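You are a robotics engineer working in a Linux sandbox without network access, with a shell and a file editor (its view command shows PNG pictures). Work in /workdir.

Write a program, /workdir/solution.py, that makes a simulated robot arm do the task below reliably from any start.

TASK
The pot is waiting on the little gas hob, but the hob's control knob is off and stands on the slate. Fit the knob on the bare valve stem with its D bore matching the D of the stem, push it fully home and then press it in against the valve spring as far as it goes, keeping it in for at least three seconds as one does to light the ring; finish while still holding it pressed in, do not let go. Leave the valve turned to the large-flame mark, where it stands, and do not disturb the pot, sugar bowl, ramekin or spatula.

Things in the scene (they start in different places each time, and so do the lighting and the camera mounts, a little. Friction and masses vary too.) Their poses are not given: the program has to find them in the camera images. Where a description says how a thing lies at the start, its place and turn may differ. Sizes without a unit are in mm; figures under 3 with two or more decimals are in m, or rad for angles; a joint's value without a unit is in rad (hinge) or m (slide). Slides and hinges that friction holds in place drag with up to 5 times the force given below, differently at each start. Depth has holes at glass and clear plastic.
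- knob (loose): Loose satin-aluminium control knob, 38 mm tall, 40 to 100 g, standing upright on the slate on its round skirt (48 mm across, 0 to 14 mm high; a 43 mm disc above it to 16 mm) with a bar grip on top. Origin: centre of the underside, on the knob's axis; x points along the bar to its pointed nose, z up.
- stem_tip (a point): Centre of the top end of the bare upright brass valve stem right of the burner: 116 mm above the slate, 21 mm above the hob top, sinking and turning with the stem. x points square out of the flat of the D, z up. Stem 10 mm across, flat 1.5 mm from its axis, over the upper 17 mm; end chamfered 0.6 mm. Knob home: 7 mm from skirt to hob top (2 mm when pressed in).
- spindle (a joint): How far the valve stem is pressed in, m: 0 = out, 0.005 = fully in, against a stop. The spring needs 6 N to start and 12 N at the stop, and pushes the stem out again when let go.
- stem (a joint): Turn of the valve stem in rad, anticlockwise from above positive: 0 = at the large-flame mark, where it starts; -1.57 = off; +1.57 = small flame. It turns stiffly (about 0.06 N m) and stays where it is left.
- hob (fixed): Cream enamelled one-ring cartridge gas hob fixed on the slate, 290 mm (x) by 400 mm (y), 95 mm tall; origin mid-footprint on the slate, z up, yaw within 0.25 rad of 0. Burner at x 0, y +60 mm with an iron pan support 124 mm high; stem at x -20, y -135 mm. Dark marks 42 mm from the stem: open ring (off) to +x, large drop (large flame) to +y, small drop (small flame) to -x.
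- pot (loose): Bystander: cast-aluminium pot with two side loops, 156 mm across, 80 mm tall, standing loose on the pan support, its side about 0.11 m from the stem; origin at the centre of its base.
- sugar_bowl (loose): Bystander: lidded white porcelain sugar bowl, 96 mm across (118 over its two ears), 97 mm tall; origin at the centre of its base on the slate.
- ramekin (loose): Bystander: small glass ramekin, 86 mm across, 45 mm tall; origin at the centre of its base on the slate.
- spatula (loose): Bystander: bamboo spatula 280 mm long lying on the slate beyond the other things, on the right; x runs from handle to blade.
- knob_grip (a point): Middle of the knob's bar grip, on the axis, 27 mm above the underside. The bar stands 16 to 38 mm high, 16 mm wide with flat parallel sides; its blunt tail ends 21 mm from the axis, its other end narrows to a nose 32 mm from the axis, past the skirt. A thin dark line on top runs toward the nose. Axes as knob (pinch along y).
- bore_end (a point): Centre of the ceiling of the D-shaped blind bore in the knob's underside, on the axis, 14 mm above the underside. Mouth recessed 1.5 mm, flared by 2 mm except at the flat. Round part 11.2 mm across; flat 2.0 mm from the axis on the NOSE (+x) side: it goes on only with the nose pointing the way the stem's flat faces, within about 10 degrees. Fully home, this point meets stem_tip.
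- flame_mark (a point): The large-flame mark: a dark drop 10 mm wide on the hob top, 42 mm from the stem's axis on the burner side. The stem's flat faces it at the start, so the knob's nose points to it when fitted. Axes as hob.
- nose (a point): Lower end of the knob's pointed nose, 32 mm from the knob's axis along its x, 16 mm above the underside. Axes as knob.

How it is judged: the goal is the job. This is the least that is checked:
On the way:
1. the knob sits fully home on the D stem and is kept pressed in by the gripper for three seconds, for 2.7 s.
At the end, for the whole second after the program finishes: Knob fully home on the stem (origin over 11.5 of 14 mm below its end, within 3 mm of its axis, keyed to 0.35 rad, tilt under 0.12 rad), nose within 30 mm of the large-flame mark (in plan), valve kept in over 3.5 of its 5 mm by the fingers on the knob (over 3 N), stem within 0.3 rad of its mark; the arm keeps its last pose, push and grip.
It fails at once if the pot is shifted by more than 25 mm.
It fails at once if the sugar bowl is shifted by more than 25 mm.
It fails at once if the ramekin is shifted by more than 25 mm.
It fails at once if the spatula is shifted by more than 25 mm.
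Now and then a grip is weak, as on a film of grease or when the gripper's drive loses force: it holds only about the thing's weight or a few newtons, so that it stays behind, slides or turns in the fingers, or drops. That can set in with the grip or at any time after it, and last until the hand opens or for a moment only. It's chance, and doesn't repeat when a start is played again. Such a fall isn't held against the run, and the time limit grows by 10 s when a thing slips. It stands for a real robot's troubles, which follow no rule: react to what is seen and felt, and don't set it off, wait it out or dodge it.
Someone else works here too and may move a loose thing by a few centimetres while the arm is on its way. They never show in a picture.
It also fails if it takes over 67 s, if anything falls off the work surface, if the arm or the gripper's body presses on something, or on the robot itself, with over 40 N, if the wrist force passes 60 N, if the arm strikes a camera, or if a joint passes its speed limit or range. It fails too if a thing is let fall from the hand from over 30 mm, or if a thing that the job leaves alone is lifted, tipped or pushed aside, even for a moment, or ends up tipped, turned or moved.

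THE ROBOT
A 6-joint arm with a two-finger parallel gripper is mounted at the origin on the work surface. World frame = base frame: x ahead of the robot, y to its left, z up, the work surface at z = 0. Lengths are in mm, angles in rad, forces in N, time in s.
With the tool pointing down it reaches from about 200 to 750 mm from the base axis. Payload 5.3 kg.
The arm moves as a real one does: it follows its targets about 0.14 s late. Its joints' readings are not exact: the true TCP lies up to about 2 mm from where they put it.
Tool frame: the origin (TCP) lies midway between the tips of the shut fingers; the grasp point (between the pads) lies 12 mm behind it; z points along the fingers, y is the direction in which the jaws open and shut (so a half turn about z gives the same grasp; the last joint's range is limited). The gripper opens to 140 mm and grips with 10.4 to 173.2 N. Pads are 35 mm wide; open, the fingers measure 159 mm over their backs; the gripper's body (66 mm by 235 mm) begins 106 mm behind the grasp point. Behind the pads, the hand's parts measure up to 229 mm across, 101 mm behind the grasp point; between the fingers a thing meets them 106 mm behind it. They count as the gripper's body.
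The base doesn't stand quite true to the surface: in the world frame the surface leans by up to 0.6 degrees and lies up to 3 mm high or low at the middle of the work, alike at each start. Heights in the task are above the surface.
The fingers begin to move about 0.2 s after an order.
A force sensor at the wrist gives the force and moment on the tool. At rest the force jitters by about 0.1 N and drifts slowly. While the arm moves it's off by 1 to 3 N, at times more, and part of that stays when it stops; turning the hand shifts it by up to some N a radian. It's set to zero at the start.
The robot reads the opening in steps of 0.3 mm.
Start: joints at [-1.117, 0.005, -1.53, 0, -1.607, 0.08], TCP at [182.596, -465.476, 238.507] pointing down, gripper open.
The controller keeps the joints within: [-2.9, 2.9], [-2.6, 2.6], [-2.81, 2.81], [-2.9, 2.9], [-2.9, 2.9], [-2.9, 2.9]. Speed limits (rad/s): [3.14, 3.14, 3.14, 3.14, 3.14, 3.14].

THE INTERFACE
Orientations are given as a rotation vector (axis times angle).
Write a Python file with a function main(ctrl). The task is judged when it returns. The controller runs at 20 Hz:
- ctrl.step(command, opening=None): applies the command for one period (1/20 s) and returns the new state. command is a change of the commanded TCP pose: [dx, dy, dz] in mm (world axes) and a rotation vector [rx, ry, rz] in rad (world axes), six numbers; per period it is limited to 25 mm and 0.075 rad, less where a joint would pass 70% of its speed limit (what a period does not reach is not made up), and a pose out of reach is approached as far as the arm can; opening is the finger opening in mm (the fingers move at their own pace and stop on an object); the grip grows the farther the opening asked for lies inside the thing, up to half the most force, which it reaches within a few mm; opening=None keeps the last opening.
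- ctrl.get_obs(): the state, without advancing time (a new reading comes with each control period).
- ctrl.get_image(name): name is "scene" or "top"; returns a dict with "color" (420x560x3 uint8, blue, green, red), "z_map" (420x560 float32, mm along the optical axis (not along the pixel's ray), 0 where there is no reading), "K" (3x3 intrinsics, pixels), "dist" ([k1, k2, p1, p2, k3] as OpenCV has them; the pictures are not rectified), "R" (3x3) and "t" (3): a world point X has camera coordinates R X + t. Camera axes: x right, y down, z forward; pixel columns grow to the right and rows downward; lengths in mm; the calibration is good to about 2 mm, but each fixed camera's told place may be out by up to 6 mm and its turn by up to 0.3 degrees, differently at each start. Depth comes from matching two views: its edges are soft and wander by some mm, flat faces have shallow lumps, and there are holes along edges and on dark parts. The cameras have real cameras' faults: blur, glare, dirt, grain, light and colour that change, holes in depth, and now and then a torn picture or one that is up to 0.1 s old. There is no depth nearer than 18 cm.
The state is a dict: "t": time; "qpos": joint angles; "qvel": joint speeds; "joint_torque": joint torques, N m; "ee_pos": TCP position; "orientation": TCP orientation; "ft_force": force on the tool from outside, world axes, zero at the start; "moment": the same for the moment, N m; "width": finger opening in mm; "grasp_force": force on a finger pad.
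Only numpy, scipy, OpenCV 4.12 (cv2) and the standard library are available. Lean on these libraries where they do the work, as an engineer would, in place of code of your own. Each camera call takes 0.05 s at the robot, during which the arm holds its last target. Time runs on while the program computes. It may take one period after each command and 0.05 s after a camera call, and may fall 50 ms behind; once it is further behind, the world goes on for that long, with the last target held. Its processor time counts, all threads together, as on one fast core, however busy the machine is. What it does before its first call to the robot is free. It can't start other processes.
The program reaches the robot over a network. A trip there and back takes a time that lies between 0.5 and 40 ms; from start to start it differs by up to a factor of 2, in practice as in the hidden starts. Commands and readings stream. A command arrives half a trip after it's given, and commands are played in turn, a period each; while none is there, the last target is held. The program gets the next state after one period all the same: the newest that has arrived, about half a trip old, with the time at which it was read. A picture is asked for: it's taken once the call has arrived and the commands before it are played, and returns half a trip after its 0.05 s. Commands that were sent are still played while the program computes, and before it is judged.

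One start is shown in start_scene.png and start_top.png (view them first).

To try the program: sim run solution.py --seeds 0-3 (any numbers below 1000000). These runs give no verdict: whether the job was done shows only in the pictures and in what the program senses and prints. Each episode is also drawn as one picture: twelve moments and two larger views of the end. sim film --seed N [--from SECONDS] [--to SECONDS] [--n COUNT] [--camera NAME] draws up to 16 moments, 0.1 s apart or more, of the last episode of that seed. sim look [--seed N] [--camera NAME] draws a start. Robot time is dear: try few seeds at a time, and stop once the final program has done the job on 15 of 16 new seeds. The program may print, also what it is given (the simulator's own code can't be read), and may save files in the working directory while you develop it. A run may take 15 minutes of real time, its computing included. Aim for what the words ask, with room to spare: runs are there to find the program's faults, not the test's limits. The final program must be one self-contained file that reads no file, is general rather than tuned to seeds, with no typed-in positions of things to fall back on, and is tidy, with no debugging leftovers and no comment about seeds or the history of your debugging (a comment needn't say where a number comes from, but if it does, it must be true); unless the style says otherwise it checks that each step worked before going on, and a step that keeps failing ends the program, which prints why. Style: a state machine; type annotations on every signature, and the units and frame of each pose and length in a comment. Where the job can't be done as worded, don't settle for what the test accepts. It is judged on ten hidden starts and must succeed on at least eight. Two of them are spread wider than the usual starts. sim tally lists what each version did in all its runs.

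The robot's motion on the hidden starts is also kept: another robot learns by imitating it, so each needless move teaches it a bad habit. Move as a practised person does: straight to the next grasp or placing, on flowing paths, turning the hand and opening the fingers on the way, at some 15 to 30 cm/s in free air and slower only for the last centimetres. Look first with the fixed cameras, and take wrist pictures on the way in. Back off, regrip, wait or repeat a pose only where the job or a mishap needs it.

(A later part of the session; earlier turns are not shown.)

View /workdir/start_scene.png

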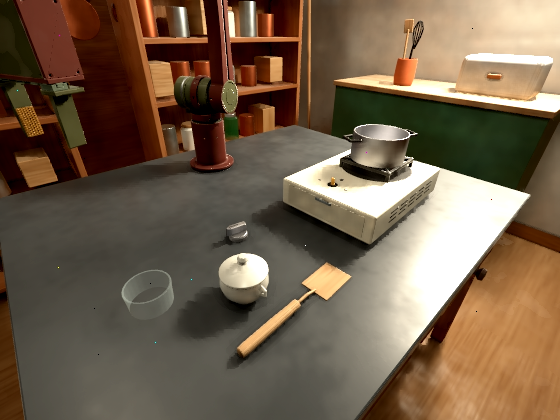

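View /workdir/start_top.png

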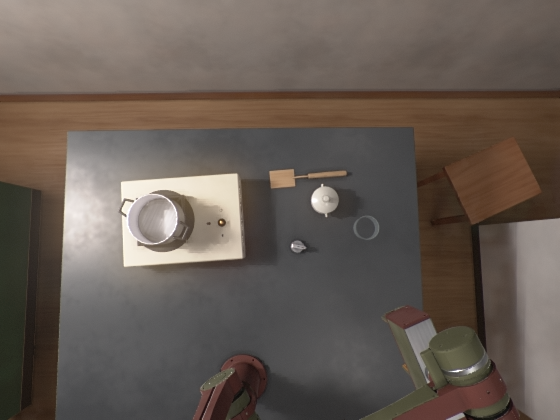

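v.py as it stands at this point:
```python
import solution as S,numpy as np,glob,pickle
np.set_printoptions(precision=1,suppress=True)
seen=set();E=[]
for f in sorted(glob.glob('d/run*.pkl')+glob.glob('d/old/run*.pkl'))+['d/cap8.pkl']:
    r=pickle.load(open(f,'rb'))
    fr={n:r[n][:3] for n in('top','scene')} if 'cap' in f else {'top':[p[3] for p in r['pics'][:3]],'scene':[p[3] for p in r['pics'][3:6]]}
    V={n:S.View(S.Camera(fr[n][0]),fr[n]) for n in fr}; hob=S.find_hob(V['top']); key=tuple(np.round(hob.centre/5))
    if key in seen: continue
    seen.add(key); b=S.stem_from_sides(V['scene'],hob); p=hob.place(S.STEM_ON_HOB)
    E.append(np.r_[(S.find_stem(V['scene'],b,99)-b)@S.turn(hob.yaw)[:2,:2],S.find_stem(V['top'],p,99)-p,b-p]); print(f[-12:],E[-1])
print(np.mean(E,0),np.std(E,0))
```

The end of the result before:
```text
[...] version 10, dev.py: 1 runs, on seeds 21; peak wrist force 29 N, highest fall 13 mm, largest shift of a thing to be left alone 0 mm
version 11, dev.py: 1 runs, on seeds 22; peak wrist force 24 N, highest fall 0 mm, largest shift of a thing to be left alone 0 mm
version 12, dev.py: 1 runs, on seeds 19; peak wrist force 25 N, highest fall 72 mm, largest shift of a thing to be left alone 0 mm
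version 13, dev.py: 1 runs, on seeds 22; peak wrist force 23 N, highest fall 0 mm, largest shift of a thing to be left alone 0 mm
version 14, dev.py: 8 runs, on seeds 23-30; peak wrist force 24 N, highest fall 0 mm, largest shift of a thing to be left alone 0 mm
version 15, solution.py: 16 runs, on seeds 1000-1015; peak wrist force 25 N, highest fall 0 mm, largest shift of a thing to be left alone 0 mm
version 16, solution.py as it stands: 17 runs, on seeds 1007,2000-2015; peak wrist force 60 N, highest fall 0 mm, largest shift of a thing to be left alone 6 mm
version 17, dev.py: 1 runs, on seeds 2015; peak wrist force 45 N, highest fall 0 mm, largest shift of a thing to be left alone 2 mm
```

```bash
cd /workdir && sed -n 308,692p solution.py
```

```bash
cd /workdir && cat > v.py <<'E'
import pickle,numpy as np,cv2,solution as S
r=pickle.load(open('d/x2015.pkl','rb'));P=r['pics']
print([(p[0],p[1],round(p[2]['t'],2)) for p in P])
fr={'top':[p[3] for p in P[:3]],'scene':[p[3] for p in P[3:6]]}
rows=[]
for n,f in (('top',fr['top']),('scene',fr['scene']),('scene',[p[3] for p in P[-2:]])):
    cam=S.Camera(fr[n][0]);V=S.View(cam,f)
    w=cam.window(np.array([590,-210,20.]),130)
    c=cv2.resize(V.colour(w),(500,500),interpolation=cv2.INTER_CUBIC).clip(0,255).astype(np.uint8)
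    z=V.points(w)[...,2]; zi=cv2.applyColorMap((np.nan_to_num(z).clip(-5,60)*3.5+20).astype(np.uint8),cv2.COLORMAP_JET); zi[np.isnan(z)]=0
    rows.append(np.vstack([c,cv2.resize(zi,(500,500),interpolation=0)]))
cv2.imwrite('a.png',np.hstack(rows))
E
python3 v.py
```

View /workdir/a.png

```text
    start = spots.reshape(-1, 3)[darkness.argmax()]
    patch = Patch(view, start + [0, 0, 5], 24)
    shade = view.colour(patch.window)[..., 0]

    def error(plan: Array) -> Array:
        origin = patch.centre - [*plan, 0]
        stem, tip = cast_cylinder(origin, patch.rays, STEM_RADIUS, HOB_TOP, STEM_TIP)
        collar, _ = cast_cylinder(origin, patch.rays, COLLAR_RADIUS, HOB_TOP - 0.3, HOB_TOP + 0.7)
        face = np.where(np.isfinite(stem), 2 + tip, np.isfinite(collar))
        return patch.shading_error(face, shade, np.ones(shade.shape, bool)) / 20

    stem = refine(error, refine(error, start[:2], [1.5, 1.5])[0], [0.7, 0.7])[0]
    return stem if np.linalg.norm(stem - rough) < tolerance else rough


# --------------------------------------------------------------------------- the knob

@dataclass
class Sighting:
    """The knob standing on a level surface, as one camera sees it."""
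    poses: list[Array]  # the best pose, and the best with the nose the other way
    lead: float  # by how much the first fits better
    quality: float  # share of the relief round it that the first explains


def standing_points(view: View, hand: Array) -> Array:
    """Points (mm) of the things in a view, without the fingers at the hand's position (mm)."""
    points = view.points()
    points = points[points[..., 2] > 21]
    fingers = (np.linalg.norm(points[:, :2] - hand[:2], axis=1) < 60) & (points[:, 2] > hand[2] - 12)
    return points[within_reach(points) & ~fingers & (points[:, 2] < HOB_TOP + 60)]


def knob_candidates(points: Array, hob: Hob) -> list[Array]:
    """Feet (mm) where the knob may stand, given standing points (mm): on the stem, or under
    free-standing things of its height on the slate or on the hob."""
    cell, feet = 6.0, [np.r_[hob.place(STEM_ON_HOB), HOME]]  # mm
    bins = [np.arange(-REACH[1], REACH[1], cell)] * 2
    off_burner = np.linalg.norm(points[:, :2] - hob.place(BURNER_ON_HOB), axis=1) > BURNER_RADIUS
    for floor, here in ((0.0, ~hob.covers(points, 18)), (HOB_TOP, hob.covers(points, 0) & off_burner)):
        plan, height = points[here, :2], points[here, 2] - floor
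        fitting = (height > 21) & (height < 47)
        count, taller = (ndimage.uniform_filter(np.histogram2d(*plan[which].T, bins)[0], size) * size ** 2
                         for which, size in ((fitting, 7), ((height >= 47) & (height < 90), 11)))
        score = count - 3 * taller
        for _ in range(3):
            i, j = np.unravel_index(score.argmax(), score.shape)
            if score[i, j] < 10:
                break
            near = fitting & (np.linalg.norm(plan - [bins[0][i], bins[1][j]] - cell / 2, axis=1) < 35)
            feet.append(np.r_[np.median(plan[near], axis=0), floor])
            score[max(i - 9, 0):i + 10, max(j - 9, 0):j + 10] = 0
    return feet


def fit_knob(view: View, foot: Array) -> Sighting | None:
    """Fit the knob's shape to depth and shading near a foot (mm); None if it is no knob."""
    patch = Patch(view, foot + [0, 0, 18], 48)
    seen = view.points(patch.window) - foot
    others = (seen[..., 2] > 52) | ((seen[..., 2] > 12) & (np.hypot(seen[..., 0], seen[..., 1]) > 62))
    clear = ~ndimage.binary_dilation(others, iterations=2)
    valid = clear & (patch.depth > 0)
    if valid.mean() < 0.3:
        return None
    floor, shade = patch.floor(min(foot[2], HOB_TOP)), view.colour(patch.window).mean(axis=2)

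    def modelled_depth(p: Array) -> Array:
        """Depth (mm) per pixel with the knob at p = [x, y, yaw]."""
        return patch.blurred(np.minimum(cast_knob(patch.centre, patch.rays, np.insert(p, 2, foot[2]))[0], floor), 1.2)

    def depth_error(p: Array) -> Array:
        error = (modelled_depth(p) - patch.depth)[valid]
        return (error - np.median(error)) / 5

    def shade_error(p: Array) -> Array:
        face = cast_knob(patch.centre, patch.rays, np.insert(p, 2, foot[2]))[1]
        return patch.shading_error(face, shade, clear) / 16

    steps = [1.5, 1.5, 0.08]
    starts = [np.r_[foot[:2], yaw] for yaw in np.arange(8) * np.pi / 4]
    first, first_cost = refine(depth_error, min(starts, key=lambda p: np.abs(depth_error(p)).sum()), steps)
    # Judge the fit only where the knob is or should be, as a neighbour may stand close by.
    model, bare = modelled_depth(first), patch.blurred(floor, 1.2)
    covered = bare - model > 5
    own = valid & (covered | (np.linalg.norm(seen[..., :2] + foot[:2] - first[:2], axis=-1) < 33))
    if np.sum(covered & clear) < 0.7 * covered.sum() or np.sum(covered & valid) <= 0.5 * covered.sum():
        return None
    quality = float(1 - np.sum((model - patch.depth)[own] ** 2) / np.sum((bare - patch.depth)[own] ** 2))
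    if quality < 0.75:
        return None
    flipped = first + np.r_[3 * heading(first[2]), np.pi]
    fits = []
    for by_depth, depth_cost in ((first, first_cost), refine(depth_error, flipped, steps)):
        by_shade, shade_cost = refine(shade_error, by_depth, steps)
        fits.append((depth_cost + shade_cost, np.insert((by_depth + by_shade) / 2, 2, foot[2])))
    fits.sort(key=lambda fit: fit[0])
    return Sighting([fits[0][1], fits[1][1]], float(fits[1][0] - fits[0][0]), quality)


def find_knob(view: View, hob: Hob, hand: Array) -> Sighting | None:
    """The most knob-like thing in a view; the hand's position is in mm."""
    sightings = [fit_knob(view, foot) for foot in knob_candidates(standing_points(view, hand), hob)]
    return max(filter(None, sightings), key=lambda s: s.quality, default=None)


def glance_at_knob(view: View, pose: Array) -> tuple[bool, bool]:
    """Whether the knob is seen at a pose, and whether the camera sees through that place.
    Neither is so when the place is hidden."""
    patch = Patch(view, pose[:3] + [0, 0, 18], 40)
    floor = patch.floor(min(pose[2], HOB_TOP))
    knob = patch.blurred(np.minimum(cast_knob(patch.centre, patch.rays, pose)[0], floor), 1.2)
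    relief = patch.blurred(floor, 1.2) - knob
    behind = ((patch.depth - knob) / np.maximum(relief, 1))[relief > 18]
    return bool(np.mean(np.abs(behind) < 0.4) > 0.5), bool(np.mean(behind > 0.6) > 0.2)


def fit_held_skirt(view: View, pose: Array) -> Array:
    """Position (mm) of the knob held over the hob near a pose, from the depth of its skirt."""
    camera = view.camera
    patch = Patch(view, pose[:3] + [0, 0, 8], 55)
    far = camera.rotation[2] @ (pose[:3] - camera.centre) + 35  # mm: all beyond is background
    backdrop, rays = np.minimum(patch.floor(HOB_TOP), far), camera.rays[patch.window]
    position = pose[:3]
    for _ in range(2):
        # Where each ray passes the knob's axis tells which pixels miss the fingers and the stem.
        eye = camera.centre - position
        passing = eye - rays * ((rays[..., :2] @ eye[:2]) / (rays[..., :2] ** 2).sum(axis=-1))[..., None]
        aside, height = np.hypot(passing[..., 0], passing[..., 1]), passing[..., 2]
        valid = ((patch.depth > 0) & (aside < 38) & (height < np.where(aside > 17, 14, 9))
                 & (height > np.where(aside > 9, -22, -6)))
        if valid.sum() < 40:
            return np.full(3, np.nan)

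        def error(p: Array) -> Array:
            depth = np.minimum(cast_knob(patch.centre, patch.rays, np.r_[p, pose[3]])[0], backdrop)
            return (patch.blurred(depth, 1.0) - np.minimum(patch.depth, far))[valid] / 3

        position = refine(error, position, [1.2] * 3)[0]
    return position


def trace_held_skirt(view: View, position: Array) -> Array:
    """Plan position (mm) of the held knob, sharpened from a position (mm) by the outline of
    its skirt against the bright hob, as far as that outline shows."""
    camera = view.camera
    window = camera.window(position, 60)
    toward = camera.centre[:2] - position[:2]
    round_skirt = np.r_[[-np.pi / 2] * 3, np.linspace(-1.4, 1.4, 19), [np.pi / 2] * 3]  # rad
    rim = SKIRT_RADIUS * heading(np.arctan2(toward[1], toward[0]) + round_skirt).T
    outline = camera.project(position + np.c_[rim, np.r_[9, 6, 3, np.zeros(19), 3, 6, 9]])
    outline -= [window[1].start, window[0].start]
    along = np.gradient(outline, axis=0)
    outward = along[:, ::-1] * [-1, 1] / np.linalg.norm(along, axis=1)[:, None]
    origin, *moved = camera.project(position + np.array([[0, 0, 0], [1, 0, 0], [0, 1, 0]]))
    pixels_per_mm = outward @ (np.array(moved) - origin).T

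    offsets = np.linspace(-2.5, 2.5, 51)  # pixels outward
    shade = cv2.GaussianBlur(view.colour(window).mean(axis=2), (0, 0), 0.5)
    samples = (outline[:, None] + offsets[:, None] * outward[:, None]).astype(np.float32)
    profiles = cv2.remap(shade, samples, None, cv2.INTER_CUBIC)
    rises = profiles[:, 10:] - profiles[:, :-10]
    edges = offsets[5:-5][rises.argmax(axis=1)]
    weights = np.clip(rises.max(axis=1) / 30, 0, 1) * (np.abs(edges) < 1.9)
    edges += 0.35 * (profiles[:, -5] > 250)  # overexposed enamel eats into the outline
    shift = least_squares(lambda d: np.r_[weights * (pixels_per_mm @ d - edges) / 0.4, d / 2.5],
                          np.zeros(2), loss="cauchy").x
    return position[:2] + shift


# --------------------------------------------------------------------------- the arm

@dataclass
class Stroke:
    """A change of pose with eased ends. Strokes that overlap in time add up to a flowing path."""
    change: Array  # mm and rad
    start: float  # s on the arm's path clock
    cruise: float  # s that the change would take at full speed
    ramp: float  # s

    @property
    def end(self) -> float:
        return self.start + self.cruise + self.ramp

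    def share(self, clock: float) -> float:
        """How much of the change (0..1) is made at a time (s)."""
        u = np.maximum([clock - self.start, clock - self.start - self.cruise], 0) / self.ramp
        way = np.where(u < 1, u ** 3 - u ** 4 / 2, u - 0.5)
        return float((way[0] - way[1]) * self.ramp / self.cruise)


class Arm:
    """Commands and readings in the slate frame."""

    def __init__(self, ctrl: Any) -> None:
        self.ctrl = ctrl
        self.strokes: list[Stroke] = []
        self.clock = 0.0  # s of path played
        self.forces: deque[Array] = deque(maxlen=4)  # N, the latest raw readings
        self.zero = np.zeros(3)  # N
        self.read(ctrl.get_obs())
        self.target = self.pose.copy()  # the commanded pose
        self.attitude = Rotation.from_rotvec(self.obs["orientation"])  # commanded, world

    def read(self, obs: dict[str, Any]) -> None:
        """Take in a state from the controller (world frame)."""
        self.obs = obs
        x_axis = (LEAN.inv() * Rotation.from_rotvec(obs["orientation"])).apply([1, 0, 0])
        rough_yaw = obs["qpos"][0] - obs["qpos"][5]  # rad: tells the whole turns apart
        yaw = rough_yaw + wrap(np.arctan2(x_axis[1], x_axis[0]) - rough_yaw)
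        self.pose = np.r_[from_world(obs["ee_pos"]), yaw]  # of the TCP
        self.forces.append(LEAN.inv().apply(obs["ft_force"]))

    @property
    def force(self) -> Array:
        """Force on the tool (N) since the last tare."""
        return self.forces[-1] - self.zero

    @property
    def holding(self) -> bool:
        """Whether the fingers are as far apart as the knob's bar is wide."""
        return abs(self.obs["width"] - BAR_WIDTH) < 2.5

    @property
    def empty(self) -> bool:
        """Whether the fingers are closer together than the knob's bar is wide."""
        return self.obs["width"] <= BAR_WIDTH - 2.5

    @property
    def time_left(self) -> float:
        """Time (s) until the planned strokes end."""
        return max((stroke.end for stroke in self.strokes), default=self.clock) - self.clock

    def tare(self) -> None:
        """Take the latest force readings as zero."""
        self.zero = np.mean(self.forces, axis=0)

    def add(self, change: Array | list[float], cruise: float, delay: float = 0.0, ramp: float = RAMP) -> float:
        """Plan a stroke (mm and rad) after a delay (s); returns the time (s) until it ends."""
        self.strokes.append(Stroke(np.asarray(change, float), self.clock + delay, max(cruise, PERIOD), ramp))
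        return self.strokes[-1].end - self.clock

    def halt(self) -> None:
        """Drop the planned strokes."""
        self.strokes.clear()

    def stop(self) -> None:
        """Halt, and take back the descent that the arm has not made yet."""
        self.halt()
        self.step((0, 0, self.pose[2] - self.target[2]))

    def step(self, nudge: Array | tuple[float, float, float] = (0, 0, 0), opening: float | None = None) -> None:
        """Play one period of the planned strokes plus a nudge (mm); the opening is in mm."""
        change = np.r_[nudge, 0.0]
        for stroke in self.strokes:
            change += stroke.change * (stroke.share(self.clock + PERIOD) - stroke.share(self.clock))
        self.clock += PERIOD
        self.strokes = [stroke for stroke in self.strokes if stroke.end > self.clock]
        self.target = self.target + change
        attitude = LEAN * Rotation.from_euler("xz", [np.pi, self.target[3]])
        command = np.r_[LEAN.apply(change[:3]), (attitude * self.attitude.inv()).as_rotvec()]
        self.attitude = attitude
        self.read(self.ctrl.step(command, opening))

    def play(self, until: Callable[[], bool] = lambda: False) -> bool:
        """Play the planned strokes out; True if a condition cut that short."""
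        while self.strokes:
            self.step()
            if until():
                return True
        return False

    def settle(self) -> None:
        """Let the arm catch up with its target."""
        for _ in range(10):
            self.step()
            if np.linalg.norm((self.target - self.pose)[:3]) < 1.5:
                return

    def open_fingers(self) -> None:
        """Let go, and wait for the fingers."""
        for _ in range(12):
            self.step(opening=OPEN)
            if self.obs["width"] > OPEN - 3:
                return

    def travel(self, goal: Array, height: float, down_speed: float = 170.0) -> None:
        """Plan one arc to a goal pose that crosses at a TCP height (mm) or above and comes
        straight down at a speed (mm/s)."""
        change = goal - self.target
        cruise = max(np.linalg.norm(change[:2]) / SPEED, abs(change[3]) / TURN_SPEED)
        height = max(height, goal[2])
        rise, delay = height - self.target[2], 0.0
        if rise > 0:
            # A lift starts late, as the joints stick, so even a short one gets a head start.
            delay = max(self.add([0, 0, rise, 0], rise / SPEED, ramp=0.4) - 0.5, min(rise / 100, 0.3))
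        else:
            cruise = max(cruise, np.hypot(np.linalg.norm(change[:2]), rise) / SPEED)
            self.add([0, 0, rise, 0], cruise)
        across = self.add(change * [1, 1, 0, 1], cruise, delay)
        drop = height - goal[2]
        self.add([0, 0, -drop, 0], drop / down_speed, max(across - RAMP + 0.05, delay))

    def lift_to(self, height: float, speed: float) -> None:
        """Raise the TCP straight up to a height (mm) at a speed (mm/s), unless it is about there or higher."""
        rise = height - self.target[2]
        if rise > 10:
            self.add([0, 0, rise, 0], rise / speed, ramp=0.4)
            self.play()

    def feel_down(self, lowest: float, speed: float, force: float) -> bool:
        """Creep down (mm/s) until the tool is pushed up by a force (N), and stop there;
        False if the TCP gets to a lowest height (mm) first."""
        while self.pose[2] > lowest:
            self.step((0, 0, -speed * PERIOD))
            if self.force[2] > force:
                self.stop()
                return True
        return False


# --------------------------------------------------------------------------- the job

class State(Enum):
    SURVEY = auto()
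    REACH = auto()
    DESCEND = auto()
    PINCH = auto()
    CARRY = auto()
    ALIGN = auto()
    INSERT = auto()
    SEARCH = auto()
    PRESS = auto()
    SET_DOWN = auto()
    FIND_AGAIN = auto()
    DONE = auto()
    FAILED = auto()


class Job:
    """The state machine. Each state's method does one step, checks it and names the next."""

    def __init__(self, ctrl: Any) -> None:
        self.ctrl = ctrl
        self.cameras: dict[str, Camera] = {}
        self.arm = Arm(ctrl)
        self.lookout = self.arm.target.copy()  # hand pose from which the arm hides nothing
        self.hob: Hob
        self.stem: Array  # mm, in plan: mean of the two cameras
        self.bias: dict[str, Array] = {}  # mm, in plan: each camera's offset from that mean
        self.knob: Array  # pose where the knob stands
        self.aim: Array  # mm, in plan: the TCP's place for fitting the knob
        self.last_nose: float | None = None  # rad: the knob's yaw when last seen or held
        self.opening = OPEN  # mm, for the next grasp
        self.wide_grips = 0  # grasps that closed on something wider than the bar
        self.searches = 0  # for the bore, with the present grip
        self.knob_seen = False  # at the glance before the grasp
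        self.fitting_yaw = 0.0  # rad: the hand's yaw when the held knob's D matches the stem's
        self.grip_height = 0.0  # mm of the TCP above the held knob's underside
        self.off_axis = np.nan  # mm between the pressed knob's axis and the stem's, as seen
        self.trouble = ""

    def run(self) -> None:
        steps = {State.SURVEY: self.survey, State.REACH: self.reach, State.DESCEND: self.descend,
                 State.PINCH: self.pinch, State.CARRY: self.carry, State.ALIGN: self.align,
                 State.INSERT: self.insert, State.SEARCH: self.search, State.PRESS: self.press,
                 State.SET_DOWN: self.set_down, State.FIND_AGAIN: self.find_again}
        visits = dict.fromkeys(steps, 0)
        state = State.SURVEY
        while state in steps and visits[state] < MAX_VISITS:
            visits[state] += 1
            state = steps[state]()
        if state is State.DONE:
            print(f"Done: the knob is home, {self.off_axis:.1f} mm from the stem's axis by camera, "
                  f"and held pressed in with {self.arm.force[2]:.0f} N.")
        else:
            print(f"Giving up: {self.trouble}.")

    def mishap(self, trouble: str, remedy: State) -> State:
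        """Report a trouble and pass on the state that deals with it."""
        self.trouble = trouble
        print(f"{self.ctrl.get_obs()['t']:.1f} s: {trouble}; next {remedy.name}")
        return remedy

    def lose_grip(self, trouble: str) -> State:
        """The remedy when the knob is no longer held as it should be."""
```

```text
[('survey', 'top', 0.07), ('survey', 'top', 0.17), ('survey', 'top', 0.25), ('survey', 'scene', 0.42), ('survey', 'scene', 0.51), ('survey', 'scene', 0.6), ('reach', 'scene', 3.2), ('reach', 'scene', 3.28), ('find_again', 'scene', 3.67), ('find_again', 'scene', 3.77), ('reach', 'scene', 4.8)]
```

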